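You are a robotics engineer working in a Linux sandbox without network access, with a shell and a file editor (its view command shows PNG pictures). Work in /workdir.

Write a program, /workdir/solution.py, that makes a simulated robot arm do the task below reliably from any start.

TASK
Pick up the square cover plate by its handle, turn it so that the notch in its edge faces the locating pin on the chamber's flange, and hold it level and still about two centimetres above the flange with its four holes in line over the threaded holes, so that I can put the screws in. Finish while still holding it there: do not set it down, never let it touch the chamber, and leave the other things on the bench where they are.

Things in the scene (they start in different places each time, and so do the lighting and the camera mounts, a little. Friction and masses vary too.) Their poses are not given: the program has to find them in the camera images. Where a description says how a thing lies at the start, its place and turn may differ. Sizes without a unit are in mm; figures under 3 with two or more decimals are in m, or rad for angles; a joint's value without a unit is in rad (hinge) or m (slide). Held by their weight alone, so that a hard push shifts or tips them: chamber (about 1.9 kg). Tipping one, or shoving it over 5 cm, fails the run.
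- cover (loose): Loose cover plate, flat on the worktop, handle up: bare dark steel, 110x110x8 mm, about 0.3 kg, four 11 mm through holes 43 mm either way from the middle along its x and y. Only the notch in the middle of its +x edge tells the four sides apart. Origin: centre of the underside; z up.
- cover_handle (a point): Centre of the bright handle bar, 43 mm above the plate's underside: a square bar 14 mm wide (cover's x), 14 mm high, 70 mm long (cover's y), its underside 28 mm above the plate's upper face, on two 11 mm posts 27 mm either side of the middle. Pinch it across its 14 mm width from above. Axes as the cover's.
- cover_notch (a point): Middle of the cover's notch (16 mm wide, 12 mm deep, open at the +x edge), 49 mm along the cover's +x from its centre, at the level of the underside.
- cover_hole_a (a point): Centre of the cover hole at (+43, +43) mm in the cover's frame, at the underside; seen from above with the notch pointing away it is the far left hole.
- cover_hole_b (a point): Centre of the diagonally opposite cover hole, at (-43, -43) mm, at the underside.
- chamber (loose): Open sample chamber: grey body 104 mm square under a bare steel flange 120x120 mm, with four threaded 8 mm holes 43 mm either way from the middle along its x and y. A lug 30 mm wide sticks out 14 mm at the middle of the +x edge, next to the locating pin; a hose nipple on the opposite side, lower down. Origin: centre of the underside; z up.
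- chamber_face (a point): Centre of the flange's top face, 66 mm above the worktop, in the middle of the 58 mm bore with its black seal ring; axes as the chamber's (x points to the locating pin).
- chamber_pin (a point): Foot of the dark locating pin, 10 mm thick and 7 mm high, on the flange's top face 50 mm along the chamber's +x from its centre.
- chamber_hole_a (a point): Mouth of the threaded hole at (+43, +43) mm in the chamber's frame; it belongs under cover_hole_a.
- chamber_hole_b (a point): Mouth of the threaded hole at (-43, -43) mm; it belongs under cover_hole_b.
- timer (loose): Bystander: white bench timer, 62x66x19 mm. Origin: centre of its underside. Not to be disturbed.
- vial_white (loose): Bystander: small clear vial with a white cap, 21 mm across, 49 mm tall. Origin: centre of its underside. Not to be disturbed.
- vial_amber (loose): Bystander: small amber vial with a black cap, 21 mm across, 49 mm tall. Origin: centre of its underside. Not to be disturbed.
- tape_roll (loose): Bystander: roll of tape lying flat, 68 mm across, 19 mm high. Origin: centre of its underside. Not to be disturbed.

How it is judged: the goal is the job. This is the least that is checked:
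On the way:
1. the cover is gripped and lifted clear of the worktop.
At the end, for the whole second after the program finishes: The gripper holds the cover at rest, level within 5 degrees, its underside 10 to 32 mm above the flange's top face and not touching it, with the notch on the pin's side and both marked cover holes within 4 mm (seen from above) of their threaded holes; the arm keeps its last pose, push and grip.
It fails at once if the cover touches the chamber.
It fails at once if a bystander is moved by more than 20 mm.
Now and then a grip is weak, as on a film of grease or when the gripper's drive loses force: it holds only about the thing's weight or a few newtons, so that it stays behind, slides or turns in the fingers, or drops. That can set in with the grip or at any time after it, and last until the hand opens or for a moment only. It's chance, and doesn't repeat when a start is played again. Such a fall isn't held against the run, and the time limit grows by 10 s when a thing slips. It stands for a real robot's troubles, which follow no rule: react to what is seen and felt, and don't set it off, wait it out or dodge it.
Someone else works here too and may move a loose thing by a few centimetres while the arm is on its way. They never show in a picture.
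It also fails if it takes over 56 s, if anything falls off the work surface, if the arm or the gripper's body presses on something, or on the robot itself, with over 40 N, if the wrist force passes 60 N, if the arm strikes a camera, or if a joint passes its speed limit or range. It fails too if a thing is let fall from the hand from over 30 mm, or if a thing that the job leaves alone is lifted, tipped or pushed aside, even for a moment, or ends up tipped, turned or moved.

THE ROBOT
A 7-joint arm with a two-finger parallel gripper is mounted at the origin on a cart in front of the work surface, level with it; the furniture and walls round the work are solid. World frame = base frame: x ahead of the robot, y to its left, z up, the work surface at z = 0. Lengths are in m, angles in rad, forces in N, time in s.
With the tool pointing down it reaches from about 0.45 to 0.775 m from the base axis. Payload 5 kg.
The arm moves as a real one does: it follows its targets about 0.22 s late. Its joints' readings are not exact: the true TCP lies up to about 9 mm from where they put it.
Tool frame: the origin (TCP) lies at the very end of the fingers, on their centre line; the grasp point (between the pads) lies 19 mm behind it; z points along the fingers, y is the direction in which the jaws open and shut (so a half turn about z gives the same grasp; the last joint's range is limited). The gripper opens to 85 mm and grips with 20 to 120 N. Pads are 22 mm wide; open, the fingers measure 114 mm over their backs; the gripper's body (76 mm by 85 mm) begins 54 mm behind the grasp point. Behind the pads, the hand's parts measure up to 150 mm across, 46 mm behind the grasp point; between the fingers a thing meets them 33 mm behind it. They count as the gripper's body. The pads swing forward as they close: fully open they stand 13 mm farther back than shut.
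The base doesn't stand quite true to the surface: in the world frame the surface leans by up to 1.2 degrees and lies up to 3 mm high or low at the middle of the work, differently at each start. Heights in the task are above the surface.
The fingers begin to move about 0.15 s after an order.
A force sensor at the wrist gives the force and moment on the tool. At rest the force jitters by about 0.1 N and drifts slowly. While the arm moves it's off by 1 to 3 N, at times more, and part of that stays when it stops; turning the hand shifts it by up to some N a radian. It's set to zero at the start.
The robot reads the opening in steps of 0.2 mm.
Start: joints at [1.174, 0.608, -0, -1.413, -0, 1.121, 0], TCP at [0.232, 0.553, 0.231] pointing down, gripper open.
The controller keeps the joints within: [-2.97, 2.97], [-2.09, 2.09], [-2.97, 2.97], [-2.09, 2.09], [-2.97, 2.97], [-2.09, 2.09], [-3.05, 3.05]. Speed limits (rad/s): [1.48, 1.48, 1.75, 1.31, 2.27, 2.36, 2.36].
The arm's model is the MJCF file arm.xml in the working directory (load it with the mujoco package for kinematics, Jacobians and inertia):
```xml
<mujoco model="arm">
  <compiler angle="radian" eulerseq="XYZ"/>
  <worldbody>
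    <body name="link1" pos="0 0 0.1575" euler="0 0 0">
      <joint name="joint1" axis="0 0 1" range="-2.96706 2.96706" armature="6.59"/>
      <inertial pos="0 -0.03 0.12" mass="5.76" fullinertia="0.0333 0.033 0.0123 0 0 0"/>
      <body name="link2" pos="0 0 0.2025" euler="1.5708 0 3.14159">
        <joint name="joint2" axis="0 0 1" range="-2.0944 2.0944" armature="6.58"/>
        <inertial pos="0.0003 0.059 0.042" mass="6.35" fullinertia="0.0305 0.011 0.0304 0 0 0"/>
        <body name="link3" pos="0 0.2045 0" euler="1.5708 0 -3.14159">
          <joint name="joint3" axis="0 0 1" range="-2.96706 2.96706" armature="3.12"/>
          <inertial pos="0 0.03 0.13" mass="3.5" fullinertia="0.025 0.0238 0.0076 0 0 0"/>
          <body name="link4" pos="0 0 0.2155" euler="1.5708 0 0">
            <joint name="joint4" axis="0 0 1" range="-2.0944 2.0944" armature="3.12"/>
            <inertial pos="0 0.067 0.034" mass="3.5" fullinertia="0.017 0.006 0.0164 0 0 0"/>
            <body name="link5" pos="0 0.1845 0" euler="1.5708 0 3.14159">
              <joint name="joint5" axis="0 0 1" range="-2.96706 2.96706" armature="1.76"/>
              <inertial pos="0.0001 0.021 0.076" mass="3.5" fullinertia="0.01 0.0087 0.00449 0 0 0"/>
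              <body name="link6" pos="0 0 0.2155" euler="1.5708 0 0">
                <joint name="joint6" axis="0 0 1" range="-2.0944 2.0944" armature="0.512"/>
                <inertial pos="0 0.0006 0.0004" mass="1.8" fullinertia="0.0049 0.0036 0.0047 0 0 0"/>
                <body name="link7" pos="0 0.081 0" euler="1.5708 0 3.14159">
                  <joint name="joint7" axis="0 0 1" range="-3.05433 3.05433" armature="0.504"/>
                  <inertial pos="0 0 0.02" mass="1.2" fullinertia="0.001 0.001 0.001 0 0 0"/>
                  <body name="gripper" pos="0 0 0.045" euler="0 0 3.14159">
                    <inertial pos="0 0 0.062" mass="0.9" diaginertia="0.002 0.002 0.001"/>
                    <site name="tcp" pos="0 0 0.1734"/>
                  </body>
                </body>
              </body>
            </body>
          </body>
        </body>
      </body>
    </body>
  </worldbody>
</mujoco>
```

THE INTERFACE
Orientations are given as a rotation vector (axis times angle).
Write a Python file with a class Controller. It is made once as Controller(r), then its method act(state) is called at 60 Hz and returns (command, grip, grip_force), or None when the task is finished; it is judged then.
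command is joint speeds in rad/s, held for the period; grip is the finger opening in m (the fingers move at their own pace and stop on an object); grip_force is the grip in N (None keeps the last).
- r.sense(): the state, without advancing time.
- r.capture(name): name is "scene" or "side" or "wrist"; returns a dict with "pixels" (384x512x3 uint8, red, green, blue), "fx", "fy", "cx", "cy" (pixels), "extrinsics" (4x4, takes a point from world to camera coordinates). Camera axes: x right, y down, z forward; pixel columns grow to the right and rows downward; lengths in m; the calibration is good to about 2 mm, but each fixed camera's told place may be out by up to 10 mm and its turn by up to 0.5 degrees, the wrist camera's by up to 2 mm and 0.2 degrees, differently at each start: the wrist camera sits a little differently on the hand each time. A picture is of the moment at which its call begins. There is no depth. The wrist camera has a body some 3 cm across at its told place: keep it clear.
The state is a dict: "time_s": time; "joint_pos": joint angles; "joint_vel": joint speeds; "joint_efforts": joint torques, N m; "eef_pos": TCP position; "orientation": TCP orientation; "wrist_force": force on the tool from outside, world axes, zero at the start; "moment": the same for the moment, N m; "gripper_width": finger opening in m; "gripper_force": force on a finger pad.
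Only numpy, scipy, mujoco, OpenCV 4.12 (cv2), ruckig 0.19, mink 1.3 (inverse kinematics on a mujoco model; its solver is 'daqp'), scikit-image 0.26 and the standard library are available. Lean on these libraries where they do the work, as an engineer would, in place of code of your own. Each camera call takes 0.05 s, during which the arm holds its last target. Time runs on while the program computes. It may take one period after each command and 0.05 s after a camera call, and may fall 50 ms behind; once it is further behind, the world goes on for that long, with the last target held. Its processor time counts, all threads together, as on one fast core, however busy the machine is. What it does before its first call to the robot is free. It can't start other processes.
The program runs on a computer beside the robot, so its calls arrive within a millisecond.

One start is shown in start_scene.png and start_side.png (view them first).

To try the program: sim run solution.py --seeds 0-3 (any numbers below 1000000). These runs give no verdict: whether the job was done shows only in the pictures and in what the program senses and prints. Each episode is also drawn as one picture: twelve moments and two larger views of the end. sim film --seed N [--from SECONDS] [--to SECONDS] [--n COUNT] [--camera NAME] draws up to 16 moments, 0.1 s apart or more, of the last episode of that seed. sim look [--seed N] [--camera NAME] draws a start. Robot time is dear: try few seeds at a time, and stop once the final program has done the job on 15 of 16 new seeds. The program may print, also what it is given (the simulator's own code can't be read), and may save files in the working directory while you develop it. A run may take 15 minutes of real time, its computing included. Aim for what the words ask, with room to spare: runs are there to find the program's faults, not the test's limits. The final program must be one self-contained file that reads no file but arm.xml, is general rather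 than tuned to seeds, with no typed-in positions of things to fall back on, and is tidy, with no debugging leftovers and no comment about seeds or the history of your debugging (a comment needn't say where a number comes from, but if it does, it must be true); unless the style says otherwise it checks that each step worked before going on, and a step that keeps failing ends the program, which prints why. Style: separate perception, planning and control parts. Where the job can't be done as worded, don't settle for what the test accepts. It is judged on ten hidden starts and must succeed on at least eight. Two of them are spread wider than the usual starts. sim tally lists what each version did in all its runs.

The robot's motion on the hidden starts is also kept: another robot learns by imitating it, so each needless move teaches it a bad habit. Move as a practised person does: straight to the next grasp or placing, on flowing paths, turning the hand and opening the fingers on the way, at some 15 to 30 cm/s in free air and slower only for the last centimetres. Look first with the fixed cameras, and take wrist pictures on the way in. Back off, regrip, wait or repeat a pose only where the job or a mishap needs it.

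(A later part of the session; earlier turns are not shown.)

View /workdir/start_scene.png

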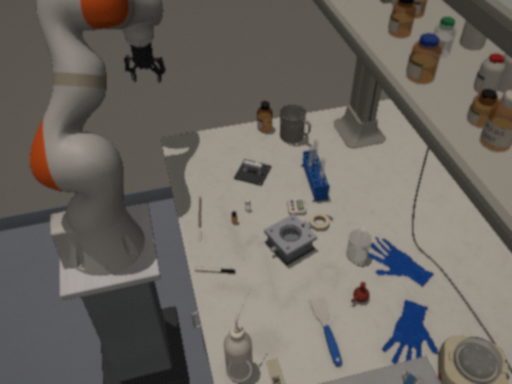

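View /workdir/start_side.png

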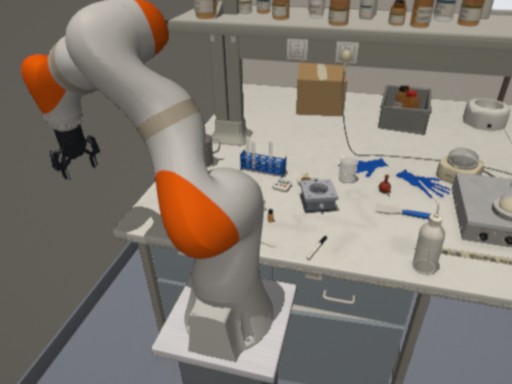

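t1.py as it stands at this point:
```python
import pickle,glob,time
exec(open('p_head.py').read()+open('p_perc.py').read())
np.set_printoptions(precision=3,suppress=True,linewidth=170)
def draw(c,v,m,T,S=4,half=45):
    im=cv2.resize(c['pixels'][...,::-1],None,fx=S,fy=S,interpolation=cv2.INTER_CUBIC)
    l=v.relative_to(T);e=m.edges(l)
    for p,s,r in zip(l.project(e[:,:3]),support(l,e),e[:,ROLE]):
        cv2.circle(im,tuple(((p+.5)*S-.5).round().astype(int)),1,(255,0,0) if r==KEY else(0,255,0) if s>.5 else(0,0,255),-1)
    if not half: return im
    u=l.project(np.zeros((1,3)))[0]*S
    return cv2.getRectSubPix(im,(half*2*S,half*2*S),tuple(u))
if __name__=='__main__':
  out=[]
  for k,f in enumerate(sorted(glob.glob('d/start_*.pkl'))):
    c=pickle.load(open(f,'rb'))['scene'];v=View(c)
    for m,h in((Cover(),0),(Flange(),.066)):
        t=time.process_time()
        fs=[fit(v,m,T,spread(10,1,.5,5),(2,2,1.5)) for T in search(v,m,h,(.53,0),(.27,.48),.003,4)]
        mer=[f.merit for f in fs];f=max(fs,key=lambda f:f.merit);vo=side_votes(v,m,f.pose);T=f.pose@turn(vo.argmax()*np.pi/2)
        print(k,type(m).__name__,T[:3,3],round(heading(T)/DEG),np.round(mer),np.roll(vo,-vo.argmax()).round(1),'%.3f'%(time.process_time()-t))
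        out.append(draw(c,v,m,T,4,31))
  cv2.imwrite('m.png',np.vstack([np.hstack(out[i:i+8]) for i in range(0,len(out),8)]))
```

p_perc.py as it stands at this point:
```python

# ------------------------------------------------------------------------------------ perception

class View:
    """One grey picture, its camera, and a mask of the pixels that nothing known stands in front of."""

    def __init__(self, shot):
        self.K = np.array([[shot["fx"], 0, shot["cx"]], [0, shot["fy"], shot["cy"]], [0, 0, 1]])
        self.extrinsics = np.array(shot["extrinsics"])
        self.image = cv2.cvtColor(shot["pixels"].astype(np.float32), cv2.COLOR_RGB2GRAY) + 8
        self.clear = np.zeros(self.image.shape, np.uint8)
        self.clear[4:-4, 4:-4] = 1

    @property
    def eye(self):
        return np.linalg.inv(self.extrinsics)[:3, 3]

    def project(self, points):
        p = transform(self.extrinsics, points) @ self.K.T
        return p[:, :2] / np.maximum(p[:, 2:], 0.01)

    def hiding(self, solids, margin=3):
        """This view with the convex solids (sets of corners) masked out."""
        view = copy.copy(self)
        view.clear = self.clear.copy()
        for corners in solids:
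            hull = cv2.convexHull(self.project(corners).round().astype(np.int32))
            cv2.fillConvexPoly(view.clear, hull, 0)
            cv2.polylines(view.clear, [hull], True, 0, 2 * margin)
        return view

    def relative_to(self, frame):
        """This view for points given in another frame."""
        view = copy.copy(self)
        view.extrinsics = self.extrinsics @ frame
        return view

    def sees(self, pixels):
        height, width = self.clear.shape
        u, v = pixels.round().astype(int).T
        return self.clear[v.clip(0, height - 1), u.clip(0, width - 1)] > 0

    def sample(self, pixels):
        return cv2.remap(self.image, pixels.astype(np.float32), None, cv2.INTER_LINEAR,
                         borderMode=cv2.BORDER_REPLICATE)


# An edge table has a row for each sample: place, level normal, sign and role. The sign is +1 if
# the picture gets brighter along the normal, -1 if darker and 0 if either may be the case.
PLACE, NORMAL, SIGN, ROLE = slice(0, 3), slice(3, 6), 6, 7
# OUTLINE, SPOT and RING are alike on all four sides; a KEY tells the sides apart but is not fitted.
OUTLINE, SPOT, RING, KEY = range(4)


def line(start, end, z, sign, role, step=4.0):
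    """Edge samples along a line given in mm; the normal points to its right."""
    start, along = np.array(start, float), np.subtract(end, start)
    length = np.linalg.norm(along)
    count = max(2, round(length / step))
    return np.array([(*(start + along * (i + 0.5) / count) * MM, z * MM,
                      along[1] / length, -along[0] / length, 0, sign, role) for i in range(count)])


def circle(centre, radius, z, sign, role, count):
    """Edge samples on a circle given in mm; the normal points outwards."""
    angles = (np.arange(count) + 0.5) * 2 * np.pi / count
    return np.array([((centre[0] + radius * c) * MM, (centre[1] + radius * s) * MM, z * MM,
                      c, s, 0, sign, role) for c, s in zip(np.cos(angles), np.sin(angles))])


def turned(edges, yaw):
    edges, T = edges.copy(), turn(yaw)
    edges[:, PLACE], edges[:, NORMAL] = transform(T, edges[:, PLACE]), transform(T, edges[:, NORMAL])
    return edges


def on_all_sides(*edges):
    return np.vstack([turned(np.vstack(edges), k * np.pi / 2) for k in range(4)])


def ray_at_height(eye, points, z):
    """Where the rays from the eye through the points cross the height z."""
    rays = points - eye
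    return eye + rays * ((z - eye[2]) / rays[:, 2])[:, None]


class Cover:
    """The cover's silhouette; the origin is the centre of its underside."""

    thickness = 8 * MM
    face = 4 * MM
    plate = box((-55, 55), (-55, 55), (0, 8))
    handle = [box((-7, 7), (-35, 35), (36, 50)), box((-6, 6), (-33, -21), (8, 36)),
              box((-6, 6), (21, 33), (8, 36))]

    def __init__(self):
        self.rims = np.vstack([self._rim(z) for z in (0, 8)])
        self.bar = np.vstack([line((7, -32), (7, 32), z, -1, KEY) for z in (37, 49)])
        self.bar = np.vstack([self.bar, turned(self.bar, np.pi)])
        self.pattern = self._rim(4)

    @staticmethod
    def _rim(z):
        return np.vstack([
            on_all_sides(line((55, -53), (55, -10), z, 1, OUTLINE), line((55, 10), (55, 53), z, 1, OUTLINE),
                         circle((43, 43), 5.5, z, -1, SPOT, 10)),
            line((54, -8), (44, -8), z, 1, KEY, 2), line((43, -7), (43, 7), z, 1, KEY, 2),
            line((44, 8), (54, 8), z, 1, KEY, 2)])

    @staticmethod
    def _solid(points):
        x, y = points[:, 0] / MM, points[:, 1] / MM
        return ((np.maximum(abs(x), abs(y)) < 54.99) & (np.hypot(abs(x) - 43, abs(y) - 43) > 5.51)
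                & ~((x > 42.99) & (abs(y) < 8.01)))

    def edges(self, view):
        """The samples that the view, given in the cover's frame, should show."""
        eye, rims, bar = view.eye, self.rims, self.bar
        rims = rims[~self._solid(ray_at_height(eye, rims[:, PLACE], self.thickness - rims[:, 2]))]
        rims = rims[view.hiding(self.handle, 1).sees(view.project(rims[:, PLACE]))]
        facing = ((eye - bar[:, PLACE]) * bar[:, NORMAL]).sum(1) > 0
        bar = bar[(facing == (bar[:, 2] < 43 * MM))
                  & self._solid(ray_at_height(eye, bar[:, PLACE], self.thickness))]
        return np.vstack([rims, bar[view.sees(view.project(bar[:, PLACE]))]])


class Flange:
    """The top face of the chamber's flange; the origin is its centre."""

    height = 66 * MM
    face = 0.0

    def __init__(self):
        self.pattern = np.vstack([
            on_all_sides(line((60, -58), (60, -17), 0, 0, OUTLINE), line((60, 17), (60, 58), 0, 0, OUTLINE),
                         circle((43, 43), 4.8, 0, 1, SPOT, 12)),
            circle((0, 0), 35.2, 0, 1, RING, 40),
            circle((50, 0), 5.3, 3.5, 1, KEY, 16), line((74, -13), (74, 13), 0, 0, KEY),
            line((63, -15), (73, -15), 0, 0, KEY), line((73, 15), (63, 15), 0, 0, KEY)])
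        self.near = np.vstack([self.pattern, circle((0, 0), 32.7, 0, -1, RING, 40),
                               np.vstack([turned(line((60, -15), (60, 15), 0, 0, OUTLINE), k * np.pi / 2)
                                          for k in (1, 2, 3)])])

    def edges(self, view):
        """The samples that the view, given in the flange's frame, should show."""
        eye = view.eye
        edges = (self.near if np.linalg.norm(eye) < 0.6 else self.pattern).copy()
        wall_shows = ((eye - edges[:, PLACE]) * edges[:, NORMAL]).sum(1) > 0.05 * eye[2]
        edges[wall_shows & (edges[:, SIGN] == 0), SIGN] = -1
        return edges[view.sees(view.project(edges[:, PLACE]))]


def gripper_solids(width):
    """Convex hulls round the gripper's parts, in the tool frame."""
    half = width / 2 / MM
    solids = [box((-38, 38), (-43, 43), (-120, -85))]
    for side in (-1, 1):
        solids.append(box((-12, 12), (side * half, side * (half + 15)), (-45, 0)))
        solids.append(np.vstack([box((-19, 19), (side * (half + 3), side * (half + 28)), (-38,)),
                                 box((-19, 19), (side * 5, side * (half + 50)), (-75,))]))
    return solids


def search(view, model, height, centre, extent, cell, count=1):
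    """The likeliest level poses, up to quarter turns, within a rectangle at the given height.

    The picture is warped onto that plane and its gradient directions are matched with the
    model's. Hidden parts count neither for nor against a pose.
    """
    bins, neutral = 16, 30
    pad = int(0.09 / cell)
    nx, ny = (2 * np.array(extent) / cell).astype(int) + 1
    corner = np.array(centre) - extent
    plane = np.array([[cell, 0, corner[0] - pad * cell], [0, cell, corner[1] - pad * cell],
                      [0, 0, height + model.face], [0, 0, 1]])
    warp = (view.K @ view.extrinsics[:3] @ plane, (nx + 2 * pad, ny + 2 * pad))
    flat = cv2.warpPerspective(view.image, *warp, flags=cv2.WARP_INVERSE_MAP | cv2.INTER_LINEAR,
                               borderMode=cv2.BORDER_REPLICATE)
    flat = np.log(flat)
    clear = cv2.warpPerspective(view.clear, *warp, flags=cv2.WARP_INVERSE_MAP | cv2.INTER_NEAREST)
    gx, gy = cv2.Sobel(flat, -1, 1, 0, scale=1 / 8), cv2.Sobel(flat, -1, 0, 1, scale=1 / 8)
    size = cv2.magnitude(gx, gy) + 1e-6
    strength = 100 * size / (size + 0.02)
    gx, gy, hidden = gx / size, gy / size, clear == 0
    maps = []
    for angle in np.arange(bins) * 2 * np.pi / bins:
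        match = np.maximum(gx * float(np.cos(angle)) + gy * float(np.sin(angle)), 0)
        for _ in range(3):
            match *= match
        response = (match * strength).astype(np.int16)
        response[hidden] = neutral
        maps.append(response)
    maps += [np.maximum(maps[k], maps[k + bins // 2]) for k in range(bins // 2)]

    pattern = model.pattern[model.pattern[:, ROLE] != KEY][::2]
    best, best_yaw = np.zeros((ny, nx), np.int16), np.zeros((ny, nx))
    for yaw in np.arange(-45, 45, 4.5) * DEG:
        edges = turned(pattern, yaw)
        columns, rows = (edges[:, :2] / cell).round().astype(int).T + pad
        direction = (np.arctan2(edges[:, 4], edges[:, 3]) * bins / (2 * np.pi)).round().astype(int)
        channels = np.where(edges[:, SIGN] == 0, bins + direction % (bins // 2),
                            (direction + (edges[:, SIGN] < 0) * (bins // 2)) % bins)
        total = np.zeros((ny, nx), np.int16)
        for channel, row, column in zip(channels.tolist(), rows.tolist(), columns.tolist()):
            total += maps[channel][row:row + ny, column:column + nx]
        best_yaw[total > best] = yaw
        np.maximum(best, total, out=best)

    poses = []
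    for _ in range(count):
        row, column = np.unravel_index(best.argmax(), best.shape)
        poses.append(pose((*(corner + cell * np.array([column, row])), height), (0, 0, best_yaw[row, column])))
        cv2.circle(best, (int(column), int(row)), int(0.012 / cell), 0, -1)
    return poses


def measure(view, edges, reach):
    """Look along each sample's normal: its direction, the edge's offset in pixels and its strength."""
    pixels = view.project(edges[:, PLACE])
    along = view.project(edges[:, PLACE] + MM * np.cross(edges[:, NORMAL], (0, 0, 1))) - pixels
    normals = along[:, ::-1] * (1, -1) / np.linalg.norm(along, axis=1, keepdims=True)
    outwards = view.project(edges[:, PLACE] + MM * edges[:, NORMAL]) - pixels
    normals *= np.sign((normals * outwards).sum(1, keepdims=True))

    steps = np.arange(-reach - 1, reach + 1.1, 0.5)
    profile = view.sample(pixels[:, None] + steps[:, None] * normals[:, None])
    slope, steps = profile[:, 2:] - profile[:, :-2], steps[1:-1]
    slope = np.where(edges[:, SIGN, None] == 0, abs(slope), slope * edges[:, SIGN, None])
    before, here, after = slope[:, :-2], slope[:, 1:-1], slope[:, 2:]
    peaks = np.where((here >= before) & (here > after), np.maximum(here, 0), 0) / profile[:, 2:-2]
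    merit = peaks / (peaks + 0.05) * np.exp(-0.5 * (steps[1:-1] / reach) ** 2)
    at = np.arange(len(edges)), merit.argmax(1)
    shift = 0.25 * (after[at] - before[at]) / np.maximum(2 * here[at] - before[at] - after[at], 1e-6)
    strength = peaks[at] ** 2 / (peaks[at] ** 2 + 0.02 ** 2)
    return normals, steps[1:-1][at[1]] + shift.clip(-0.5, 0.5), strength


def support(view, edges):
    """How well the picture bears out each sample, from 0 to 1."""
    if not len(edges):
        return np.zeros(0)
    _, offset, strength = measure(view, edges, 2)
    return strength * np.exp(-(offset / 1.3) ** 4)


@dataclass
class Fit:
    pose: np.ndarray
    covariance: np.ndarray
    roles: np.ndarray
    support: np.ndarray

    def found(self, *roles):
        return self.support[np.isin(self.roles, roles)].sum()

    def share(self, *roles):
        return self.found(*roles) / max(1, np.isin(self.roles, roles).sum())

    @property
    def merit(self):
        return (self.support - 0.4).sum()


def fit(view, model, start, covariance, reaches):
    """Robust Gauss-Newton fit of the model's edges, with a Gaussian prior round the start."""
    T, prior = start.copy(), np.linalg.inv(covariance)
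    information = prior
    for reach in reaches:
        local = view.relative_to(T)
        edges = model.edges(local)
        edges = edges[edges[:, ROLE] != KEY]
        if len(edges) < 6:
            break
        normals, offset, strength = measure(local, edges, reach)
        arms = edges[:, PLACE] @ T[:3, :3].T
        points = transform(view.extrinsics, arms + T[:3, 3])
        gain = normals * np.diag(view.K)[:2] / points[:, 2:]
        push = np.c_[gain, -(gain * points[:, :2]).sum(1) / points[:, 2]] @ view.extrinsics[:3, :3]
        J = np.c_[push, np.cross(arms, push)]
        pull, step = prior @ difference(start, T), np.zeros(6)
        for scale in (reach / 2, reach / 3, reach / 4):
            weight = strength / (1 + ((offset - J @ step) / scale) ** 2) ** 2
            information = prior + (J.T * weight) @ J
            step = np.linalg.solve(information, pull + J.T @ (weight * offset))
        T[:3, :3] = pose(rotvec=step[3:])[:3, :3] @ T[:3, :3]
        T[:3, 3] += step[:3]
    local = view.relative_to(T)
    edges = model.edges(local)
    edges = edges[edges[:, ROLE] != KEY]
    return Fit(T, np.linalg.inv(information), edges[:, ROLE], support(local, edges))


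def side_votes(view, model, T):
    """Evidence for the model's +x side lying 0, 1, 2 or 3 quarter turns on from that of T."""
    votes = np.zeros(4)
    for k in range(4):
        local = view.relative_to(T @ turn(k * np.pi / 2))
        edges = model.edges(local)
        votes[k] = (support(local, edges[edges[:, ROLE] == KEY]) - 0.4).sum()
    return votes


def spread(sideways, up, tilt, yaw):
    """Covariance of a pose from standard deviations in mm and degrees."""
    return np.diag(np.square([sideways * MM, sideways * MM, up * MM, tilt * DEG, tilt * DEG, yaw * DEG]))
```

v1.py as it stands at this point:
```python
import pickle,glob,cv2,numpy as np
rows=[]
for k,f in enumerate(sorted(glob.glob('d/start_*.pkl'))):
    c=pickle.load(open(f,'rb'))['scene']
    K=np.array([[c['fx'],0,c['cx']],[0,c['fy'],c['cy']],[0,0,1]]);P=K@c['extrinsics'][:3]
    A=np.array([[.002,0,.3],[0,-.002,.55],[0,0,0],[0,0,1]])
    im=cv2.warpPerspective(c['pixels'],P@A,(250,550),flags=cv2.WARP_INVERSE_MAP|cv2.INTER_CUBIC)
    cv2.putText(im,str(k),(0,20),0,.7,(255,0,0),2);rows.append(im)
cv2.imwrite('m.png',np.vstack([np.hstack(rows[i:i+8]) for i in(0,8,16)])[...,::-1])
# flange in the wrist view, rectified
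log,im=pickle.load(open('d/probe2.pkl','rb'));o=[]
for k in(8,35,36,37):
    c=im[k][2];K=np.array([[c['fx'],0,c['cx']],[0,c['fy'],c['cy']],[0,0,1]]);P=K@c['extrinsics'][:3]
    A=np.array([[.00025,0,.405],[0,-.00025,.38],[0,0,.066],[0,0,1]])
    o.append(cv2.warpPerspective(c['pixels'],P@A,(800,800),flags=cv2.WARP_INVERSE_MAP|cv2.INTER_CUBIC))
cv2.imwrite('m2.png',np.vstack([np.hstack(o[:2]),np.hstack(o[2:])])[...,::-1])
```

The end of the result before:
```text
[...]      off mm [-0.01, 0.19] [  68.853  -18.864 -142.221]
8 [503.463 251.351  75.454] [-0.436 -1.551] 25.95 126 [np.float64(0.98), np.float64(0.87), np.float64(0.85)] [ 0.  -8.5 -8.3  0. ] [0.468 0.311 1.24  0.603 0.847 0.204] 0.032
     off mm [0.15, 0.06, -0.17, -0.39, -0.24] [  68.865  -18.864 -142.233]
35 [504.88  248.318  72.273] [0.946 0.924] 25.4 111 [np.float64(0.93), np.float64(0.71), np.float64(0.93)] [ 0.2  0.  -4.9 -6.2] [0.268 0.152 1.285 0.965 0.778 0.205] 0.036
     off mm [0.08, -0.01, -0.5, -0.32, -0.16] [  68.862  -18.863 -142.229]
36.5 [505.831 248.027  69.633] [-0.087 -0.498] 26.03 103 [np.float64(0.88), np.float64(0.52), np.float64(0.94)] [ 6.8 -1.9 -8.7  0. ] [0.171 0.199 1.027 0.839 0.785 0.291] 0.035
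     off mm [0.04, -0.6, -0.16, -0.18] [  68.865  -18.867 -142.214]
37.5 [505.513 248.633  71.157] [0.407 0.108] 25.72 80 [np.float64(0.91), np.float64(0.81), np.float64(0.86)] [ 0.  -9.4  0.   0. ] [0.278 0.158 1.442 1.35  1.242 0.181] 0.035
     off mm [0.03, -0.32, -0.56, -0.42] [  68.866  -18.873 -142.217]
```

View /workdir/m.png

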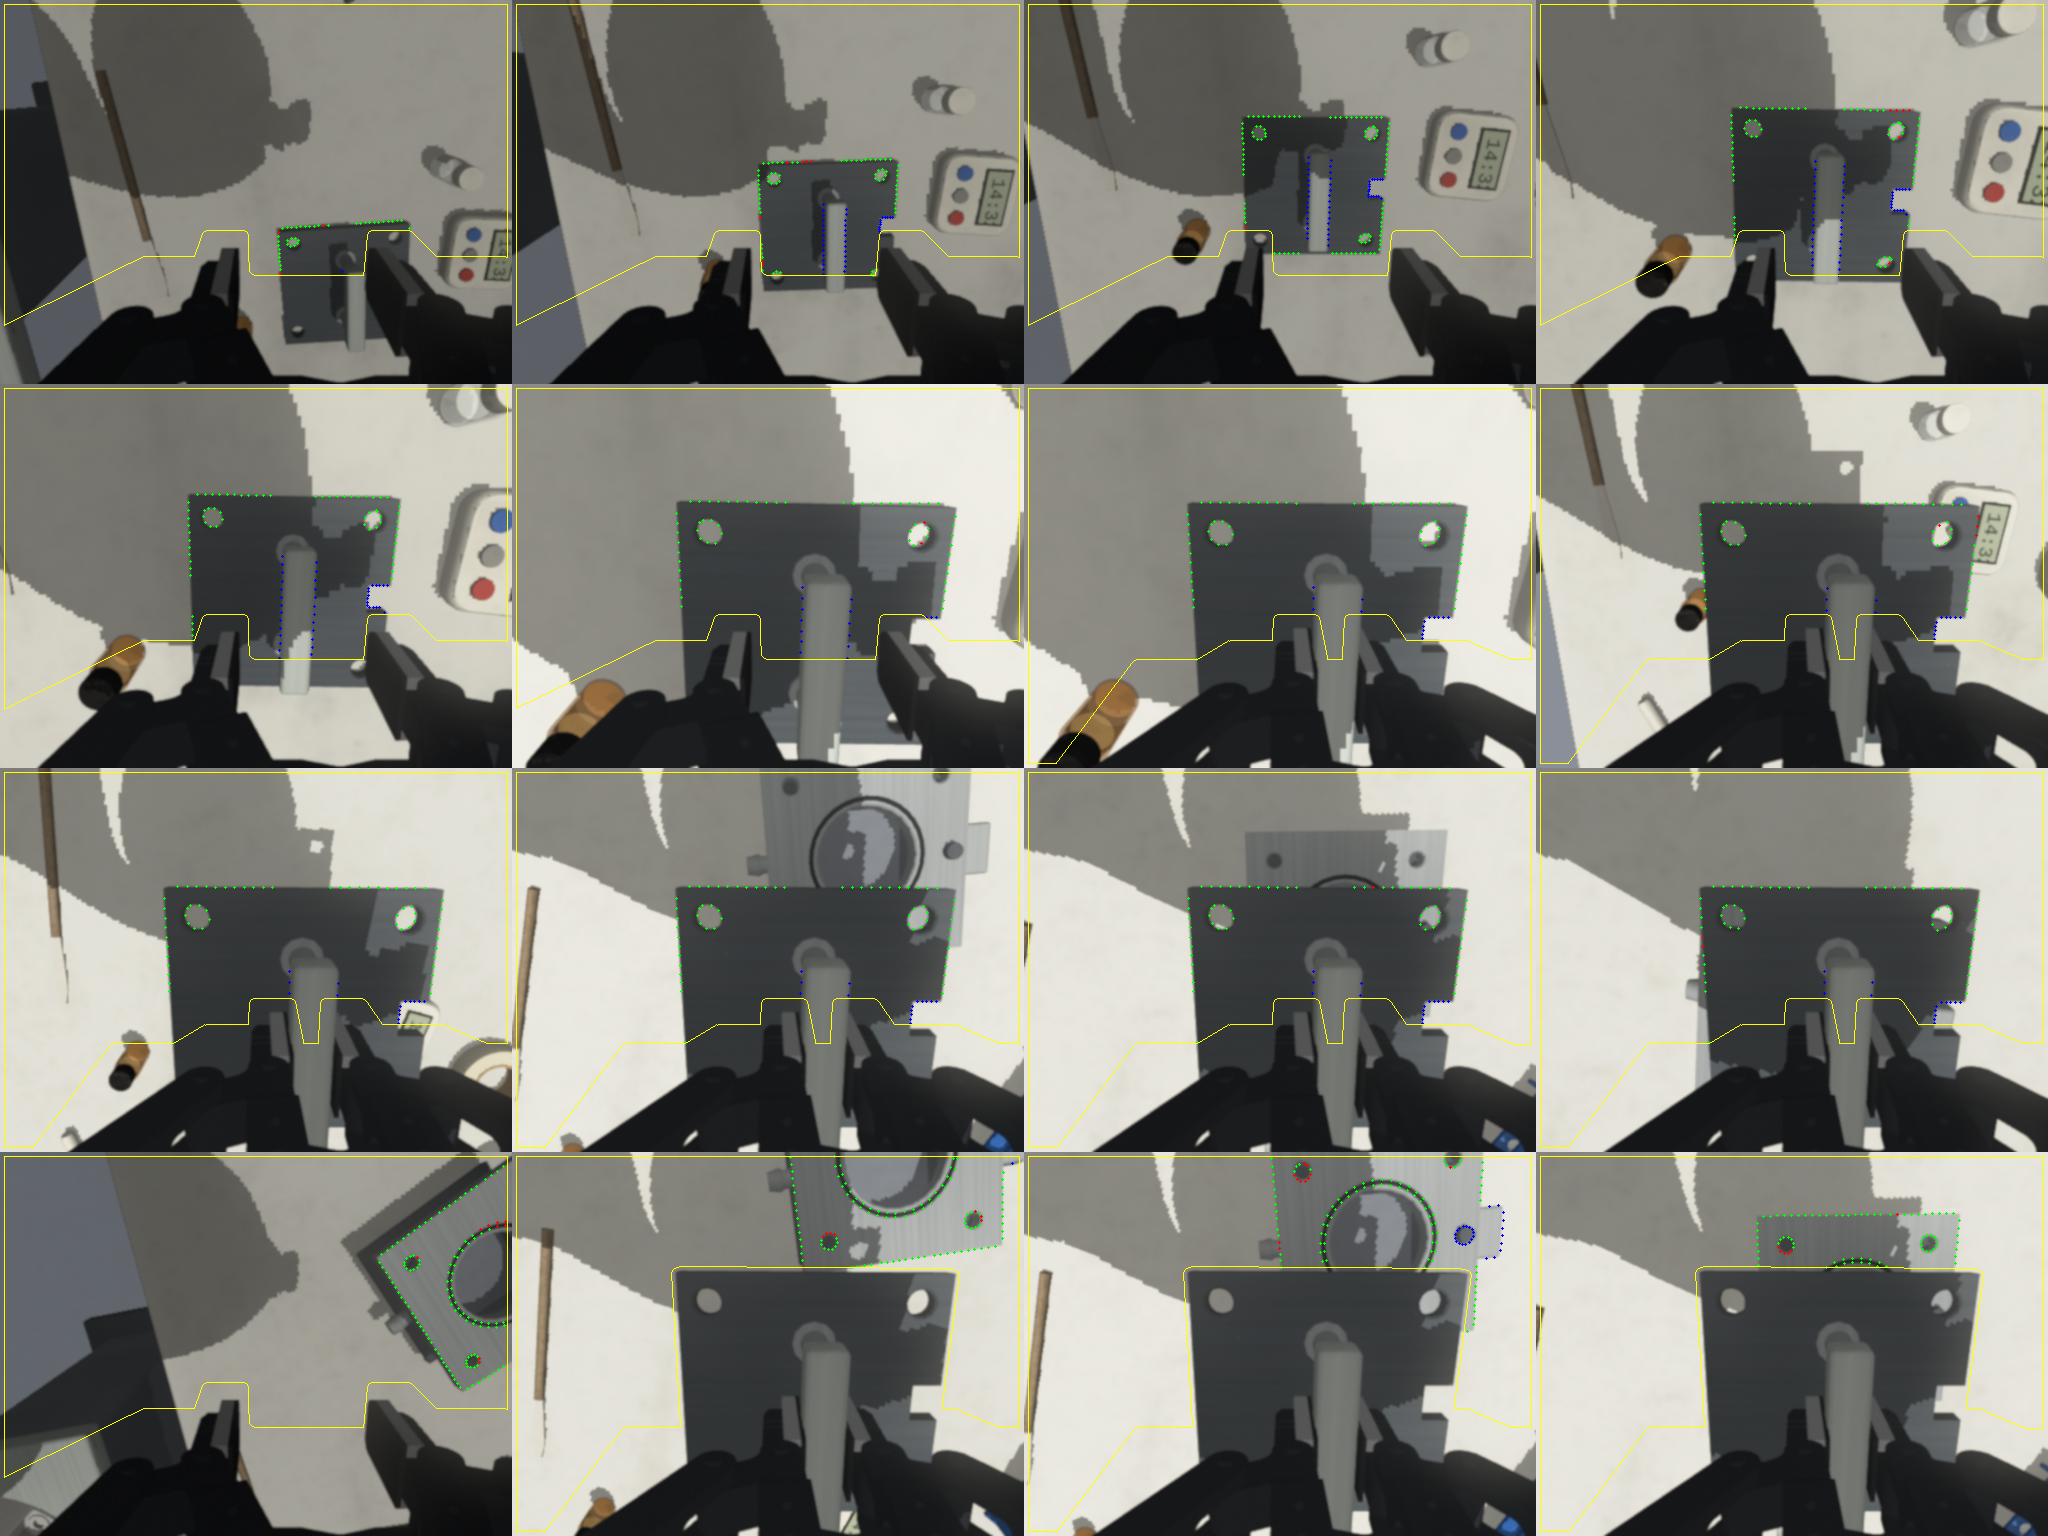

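```bash
cd /workdir; python - <<'E'
s=open('p_perc.py').read()
s=s.replace("4.8, 0, 1, SPOT","4.4, 0, 1, SPOT").replace("35.2, 0","34.9, 0").replace("32.7, 0","32.5, 0")
s=s.replace("solids = [box((-38, 38), (-43, 43), (-120, -85))]","solids = []")
s=s.replace("box((-12, 12), (side * half, side * (half + 15)), (-45, 0))","box((-11, 11), (side * half, side * (half + 14)), (-45, -2))")
s=s.replace("box((-19, 19), (side * (half + 3), side * (half + 28)), (-38,))","box((-14, 14), (side * half, side * (half + 30)), (-42,))")
s=s.replace("box((-19, 19), (side * 5, side * (half + 50)), (-75,))","box((-17, 17), (0, side * (half + 50)), (-80,))")
s=s.replace('''    for reach in reaches:
        local = view.relative_to(T)
        edges = model.edges(local)
        edges = edges[edges[:, ROLE] != KEY]
        if len(edges) < 6:
            break
        normals, offset, strength = measure(local, edges, reach)''','''    for i, reach in enumerate(reaches):
        local = view.relative_to(T)
        if i % 2 == 0:
            edges = model.edges(local)
            edges = edges[edges[:, ROLE] != KEY]
        if len(edges) < 6:
            break
        normals, offset, strength = measure(local, edges, reach)''')
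s=s.replace('''    local = view.relative_to(T)
    edges = model.edges(local)
    edges = edges[edges[:, ROLE] != KEY]
    return Fit(T, np.linalg.inv(information), edges[:, ROLE], support(local, edges))''','''    return Fit(T, np.linalg.inv(information), edges[:, ROLE], support(view.relative_to(T), edges))''')
s=s.replace("np.cross(edges[:, NORMAL], (0, 0, 1))","edges[:, NORMAL] @ turn(np.pi / 2)[:3, :3]")
open('p_perc.py','w').write(s)
E
cat > t3.py <<'E'
from t1 import *
truth=[171,-1,-58,-175,-152,-53,-38,-96,91,-81,72,-110,42,21,-42,65,39,36,87,0,-126,-89,50,-77]
m=Cover();D=[]
for k,f in enumerate(sorted(glob.glob('d/start_*.pkl'))):
    d=pickle.load(open(f,'rb'));v=View(d['scene'])
    f=max([fit(v,m,T,spread(10,1,.5,5),(2,2,1.5)) for T in search(v,m,0,(.53,0),(.27,.48),.003,4)],key=lambda f:f.merit)
    D.append((v,f.pose@turn(round(wrap(truth[k]*DEG-heading(f.pose))/(np.pi/2))*np.pi/2)))
def ev(name,edges):
    R=[]
    for v,T in D:
        r=[]
        for k in range(4):
            l=v.relative_to(T@turn(k*np.pi/2));r.append((support(l,edges(l))-.4).sum())
        R.append(r)
    R=np.array(R);print(name,'\n 90:',(R[:,0]-R[:,[1,3]].max(1)).round(0),'\n 180:',(R[:,0]-R[:,2]).round(1))
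def cur(l):e=m.edges(l);return e[e[:,ROLE]==KEY]
def notch(l):e=cur(l);return e[e[:,2]<.01]
ev('cur',cur);ev('notch',notch)
for x,z in((7,49),(6.5,48),(7,46),(7,43)):
    b=line((x,-32),(x,32),z,-1,KEY,3);b=np.vstack([b,turned(b,np.pi)])
    ev(f'top{x,z}',lambda l:b[m._solid(ray_at_height(l.eye,b[:,:3],.008))])
mo=np.vstack([turned(line((55,-6),(55,6),z,1,KEY,2),k*np.pi/2) for k in(1,2,3) for z in(0,8)])
def mouth(l):
    e=mo[~m._solid(ray_at_height(l.eye,mo[:,:3],.008-mo[:,2]))];return e[l.hiding(m.handle,1).sees(l.project(e[:,:3]))]
ev('mouth',mouth)
E
OMP_NUM_THREADS=1 python t3.py; OMP_NUM_THREADS=1 python t2.py | tail -12
python - <<'E'
import pickle,glob,cv2,numpy as np
for i in (0,3):
  d=pickle.load(open(sorted(glob.glob('/workdir/d/start_*.pkl'))[i],'rb'))
  if i==3: cv2.imwrite('/workdir/m.png',cv2.resize(np.hstack([d['scene']['pixels'][224:,170:330],d['side']['pixels'][150:310,352:]])[...,::-1],None,fx=5,fy=5,interpolation=2))
E
```

View /workdir/m.png

```text
cur 
 90: [23. 27.  7. 27. 12. 17. 18. 17. 15. 12.  8. 10.  9. 15. 23.  7.  2.  8.  5. 28. 34.  6. 15.  4.] 
 180: [10.7 11.3  9.1 11.1  9.9  8.9  8.9 12.3  8.9  9.9  6.9  9.7  3.2  9.3 11.   0.8  3.6  5.   6.   7.8  9.2  7.8  6.9  3.5]
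notch 
 90: [ 7.  8.  7. 10.  7.  8.  6. 10.  7. 11.  4. 10.  4.  8.  9.  3.  2.  5.  2.  8. 13. 11.  6.  6.] 
 180: [10.7 11.3  9.1 11.1  9.9  8.9  8.9 10.   8.9  8.4  5.3  9.7  3.2  9.3 11.   0.3  4.6  5.   6.   7.8  9.2  9.4  6.9  4.1]
top(7, 49) 
 90: [22. 27. 21. 23. 22. 16. 27. 27. 31. 20.  8. 19. 20. 19. 27. 19. 17. 22. 27. 22.  8.  6. 32. 18.] 
 180: [ 0.   0.  -0.  -0.   0.   0.   0.   2.9  0.   1.9  2.   0.   0.   0.   0.   0.7 -1.3  0.  -0.   0.   0.  -2.  -0.  -1.1]
top(6.5, 48) 
 90: [29. 29. 22. 23. 20. 18. 28. 28. 30. 23. 12. 22. 21. 18. 26. 23. 17. 23. 28. 21.  6.  7. 31. 14.] 
 180: [ 0.  -0.   0.   0.   0.   0.  -0.   2.9 -0.   2.3  2.   1.7  0.  -0.  -0.   0.5  0.   0.  -0.   0.  -0.  -2.  -0.  -1.3]
top(7, 46) 
 90: [29. 27. 15. 26. 19. 18. 27. 29. 28. 23. 19. 15. 25. 17. 25. 25. 17. 22. 27. 23. 11.  8. 29.  7.] 
 180: [-0.   0.   0.   0.   0.   0.   0.  -0.   0.   2.3  2.   0.6  0.   0.   0.   0.7 -0.   0.   0.   0.   0.  -2.   0.  -1.4]
top(7, 43) 
 90: [31. 23. -1. 30.  6. 18. 22. 24. 14. 23. 21.  2. 20. 10. 22. 24. 10.  9. 16. 22.  7.  7. 13. -6.] 
 180: [ 0.  -0.   0.   0.   0.   0.   0.   0.   0.   2.2  2.  -1.9  0.   0.   0.   0.9 -0.   0.   0.   0.   0.  -2.4  0.  -2.4]
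mouth 
 90: [-4. -3.  4. -3.  0. -0. -1.  9.  4.  5.  4.  5.  2. -0. -2.  4.  4.  3.  4. -2.  8.  6.  4.  1.] 
 180: [ 0.   0.2  4.4  0.7  1.6  0.9  0.5  5.3  6.   2.3  3.5  1.9  2.5  1.4  1.3  3.6  3.4  3.2  3.7  1.2  4.8  2.4  4.8 -3.2]
37 [-0.105 -2.023 19.428] [0.293 0.046] 90.26 67 [np.float64(0.96), np.float64(0.95), np.float64(0.0)] [ 9.6 -7.1 -3.  -2. ] [0.148 0.123 0.495 0.729 0.986 0.141] 0.016
     off mm [-0.02, 0.19] [  68.866  -18.873 -142.217]
51 [-0.161 -2.154 19.493] [ 0.285 -0.263] 90.29 66 [np.float64(0.95), np.float64(0.94), np.float64(0.0)] [ 7.7 -7.6 -4.9 -2.1] [0.151 0.131 0.478 0.79  0.968 0.148] 0.012
     off mm [-0.01, 0.17] [  68.853  -18.864 -142.221]
8 [503.73  251.053  74.202] [-0.15  -0.965] 25.88 126 [np.float64(0.98), np.float64(0.96), np.float64(0.97)] [ 0.  -8.3 -8.   0. ] [0.452 0.296 1.167 0.576 0.841 0.195] 0.032
     off mm [0.01, 0.04, 0.27, -0.28, -0.19] [  68.865  -18.864 -142.233]
35 [504.999 248.157  71.814] [0.821 0.601] 25.55 112 [np.float64(0.93), np.float64(0.95), np.float64(0.99)] [ 0.2  0.  -5.1 -6.2] [0.242 0.127 1.133 0.904 0.687 0.171] 0.029
     off mm [0.06, 0.04, -0.06, -0.2, -0.1] [  68.862  -18.863 -142.229]
36.5 [505.649 248.256  70.192] [0.15 0.02] 25.89 105 [np.float64(0.89), np.float64(0.88), np.float64(0.99)] [ 8.2 -1.9 -8.6  0. ] [0.135 0.164 0.841 0.702 0.694 0.21 ] 0.030
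     off mm [0.05, 0.09, -0.06, -0.12] [  68.865  -18.867 -142.214]
37.5 [505.392 248.609  70.865] [0.072 0.005] 25.64 80 [np.float64(0.92), np.float64(0.94), np.float64(0.98)] [ 0.  -9.2  0.   0. ] [0.227 0.136 1.412 1.331 1.181 0.169] 0.033
     off mm [0.02, 0.05, -0.27, -0.28] [  68.866  -18.873 -142.217]
```

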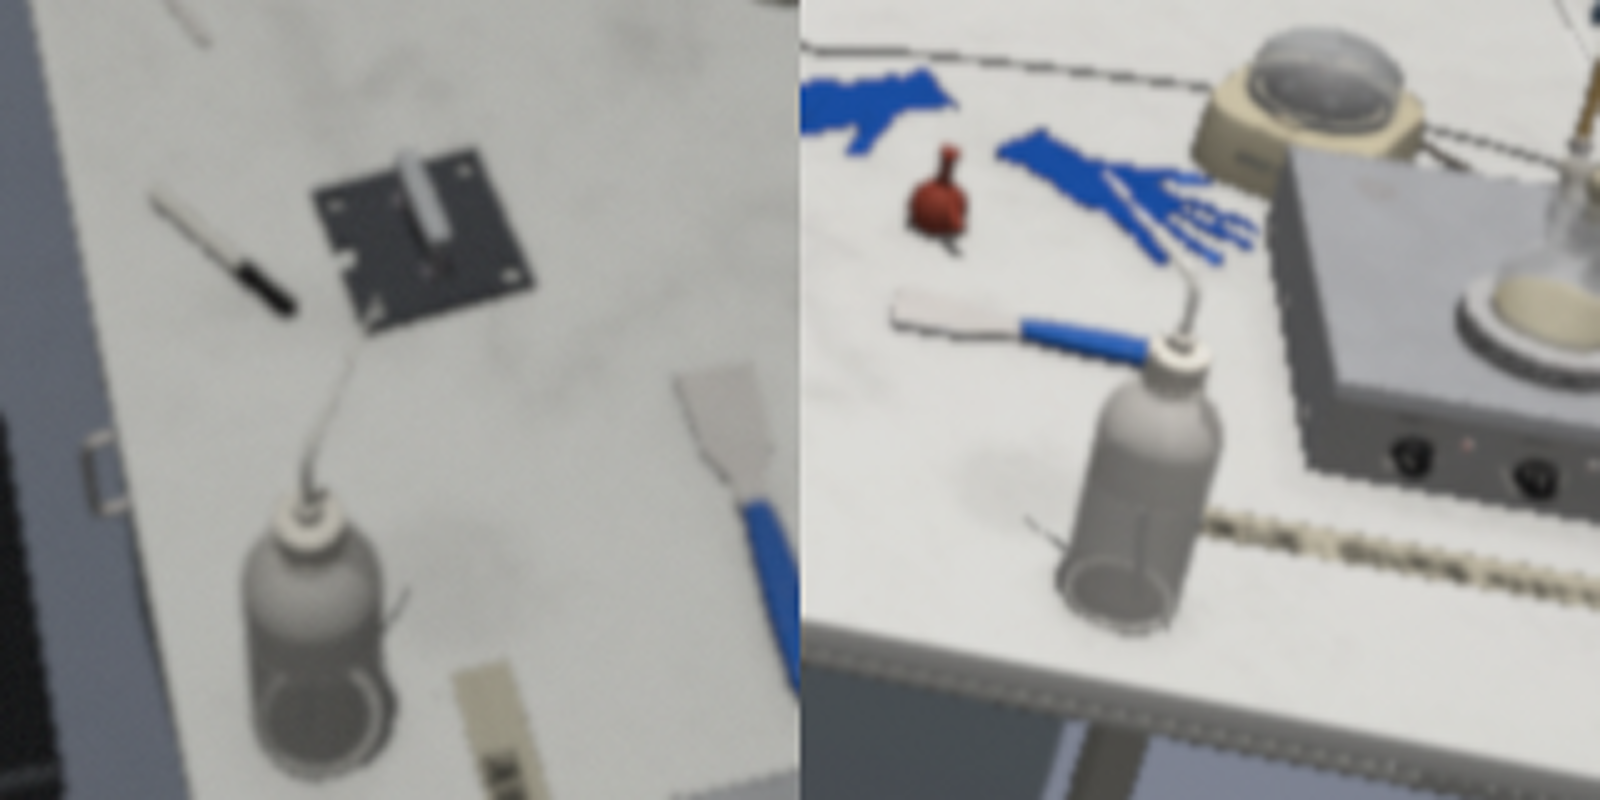

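```bash
cd /workdir; cat > t4.py <<'E'
from t1 import *
d=pickle.load(open(sorted(glob.glob('d/start_*.pkl'))[3],'rb'));a,b=View(d['scene']),View(d['side'])
for u,w in(((245.6,284),(413,184.4)),((232,327),(428,220))):
    X=cv2.triangulatePoints(a.K@a.extrinsics[:3],b.K@b.extrinsics[:3],np.array(u,float)[:,None],np.array(w,float)[:,None]);print(X[:3,0]/X[3])
from scipy.optimize import least_squares
m=mujoco.MjModel.from_xml_path('arm.xml');D=mujoco.MjData(m)
for r,z in((.42,.135),(.45,.024),(.55,.11),(.7,.024),(.76,.14)):
  for q3 in(0,.2,.4,.6):
    def f(q):
        D.qpos[:]=q;mujoco.mj_kinematics(m,D)
        return np.r_[D.site_xpos[0]-(r,0,z),Rotation.from_matrix(D.site_xmat[0].reshape(3,3)@(turn(.5)[:3,:3]@np.diag([1,-1,-1])).T).as_rotvec(),q[2]-q3]
    print(r,z,least_squares(f,[0,.6,0,-1.4,0,1.1,0]).x)
E
python t4.py
```

```text
[ 0.358 -0.469  0.267]
[ 0.313 -0.525  0.185]
0.42 0.135 [-0.     0.411 -0.    -2.048 -0.     0.682 -0.5  ]
0.42 0.135 [-0.169  0.418  0.2   -2.048 -0.128  0.686 -0.387]
0.42 0.135 [-0.336  0.44   0.4   -2.048 -0.26   0.701 -0.27 ]
0.42 0.135 [-0.498  0.479  0.6   -2.048 -0.401  0.729 -0.146]
0.45 0.024 [-0.     0.701  0.    -1.976 -0.     0.464 -0.5  ]
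0.45 0.024 [-0.163  0.711  0.2   -1.976 -0.285  0.48  -0.257]
0.45 0.024 [-0.324  0.745  0.4   -1.976 -0.551  0.528 -0.034]
0.45 0.024 [-0.479  0.804  0.6   -1.976 -0.79   0.61   0.155]
0.55 0.11 [ 0.     0.676  0.    -1.665 -0.     0.801 -0.5  ]
0.55 0.11 [-0.144  0.685  0.2   -1.665 -0.174  0.81  -0.368]
0.55 0.11 [-0.286  0.713  0.4   -1.665 -0.351  0.836 -0.236]
0.55 0.11 [-0.421  0.763  0.6   -1.665 -0.53   0.882 -0.106]
0.7 0.024 [ 0.     1.092  0.    -1.092 -0.     0.958 -0.5  ]
0.7 0.024 [-0.101  1.101  0.2   -1.092 -0.217  0.968 -0.385]
0.7 0.024 [-0.199  1.128  0.4   -1.092 -0.432  0.999 -0.275]
0.7 0.024 [-0.29   1.174  0.6   -1.092 -0.644  1.05  -0.175]
0.76 0.14 [ 0.     1.105 -0.    -0.743  0.     1.294 -0.5  ]
0.76 0.14 [-0.071  1.111  0.2   -0.743 -0.186  1.3   -0.431]
0.76 0.14 [-0.139  1.13   0.4   -0.743 -0.372  1.319 -0.364]
0.76 0.14 [-0.202  1.162  0.6   -0.743 -0.56   1.35  -0.3  ]
```

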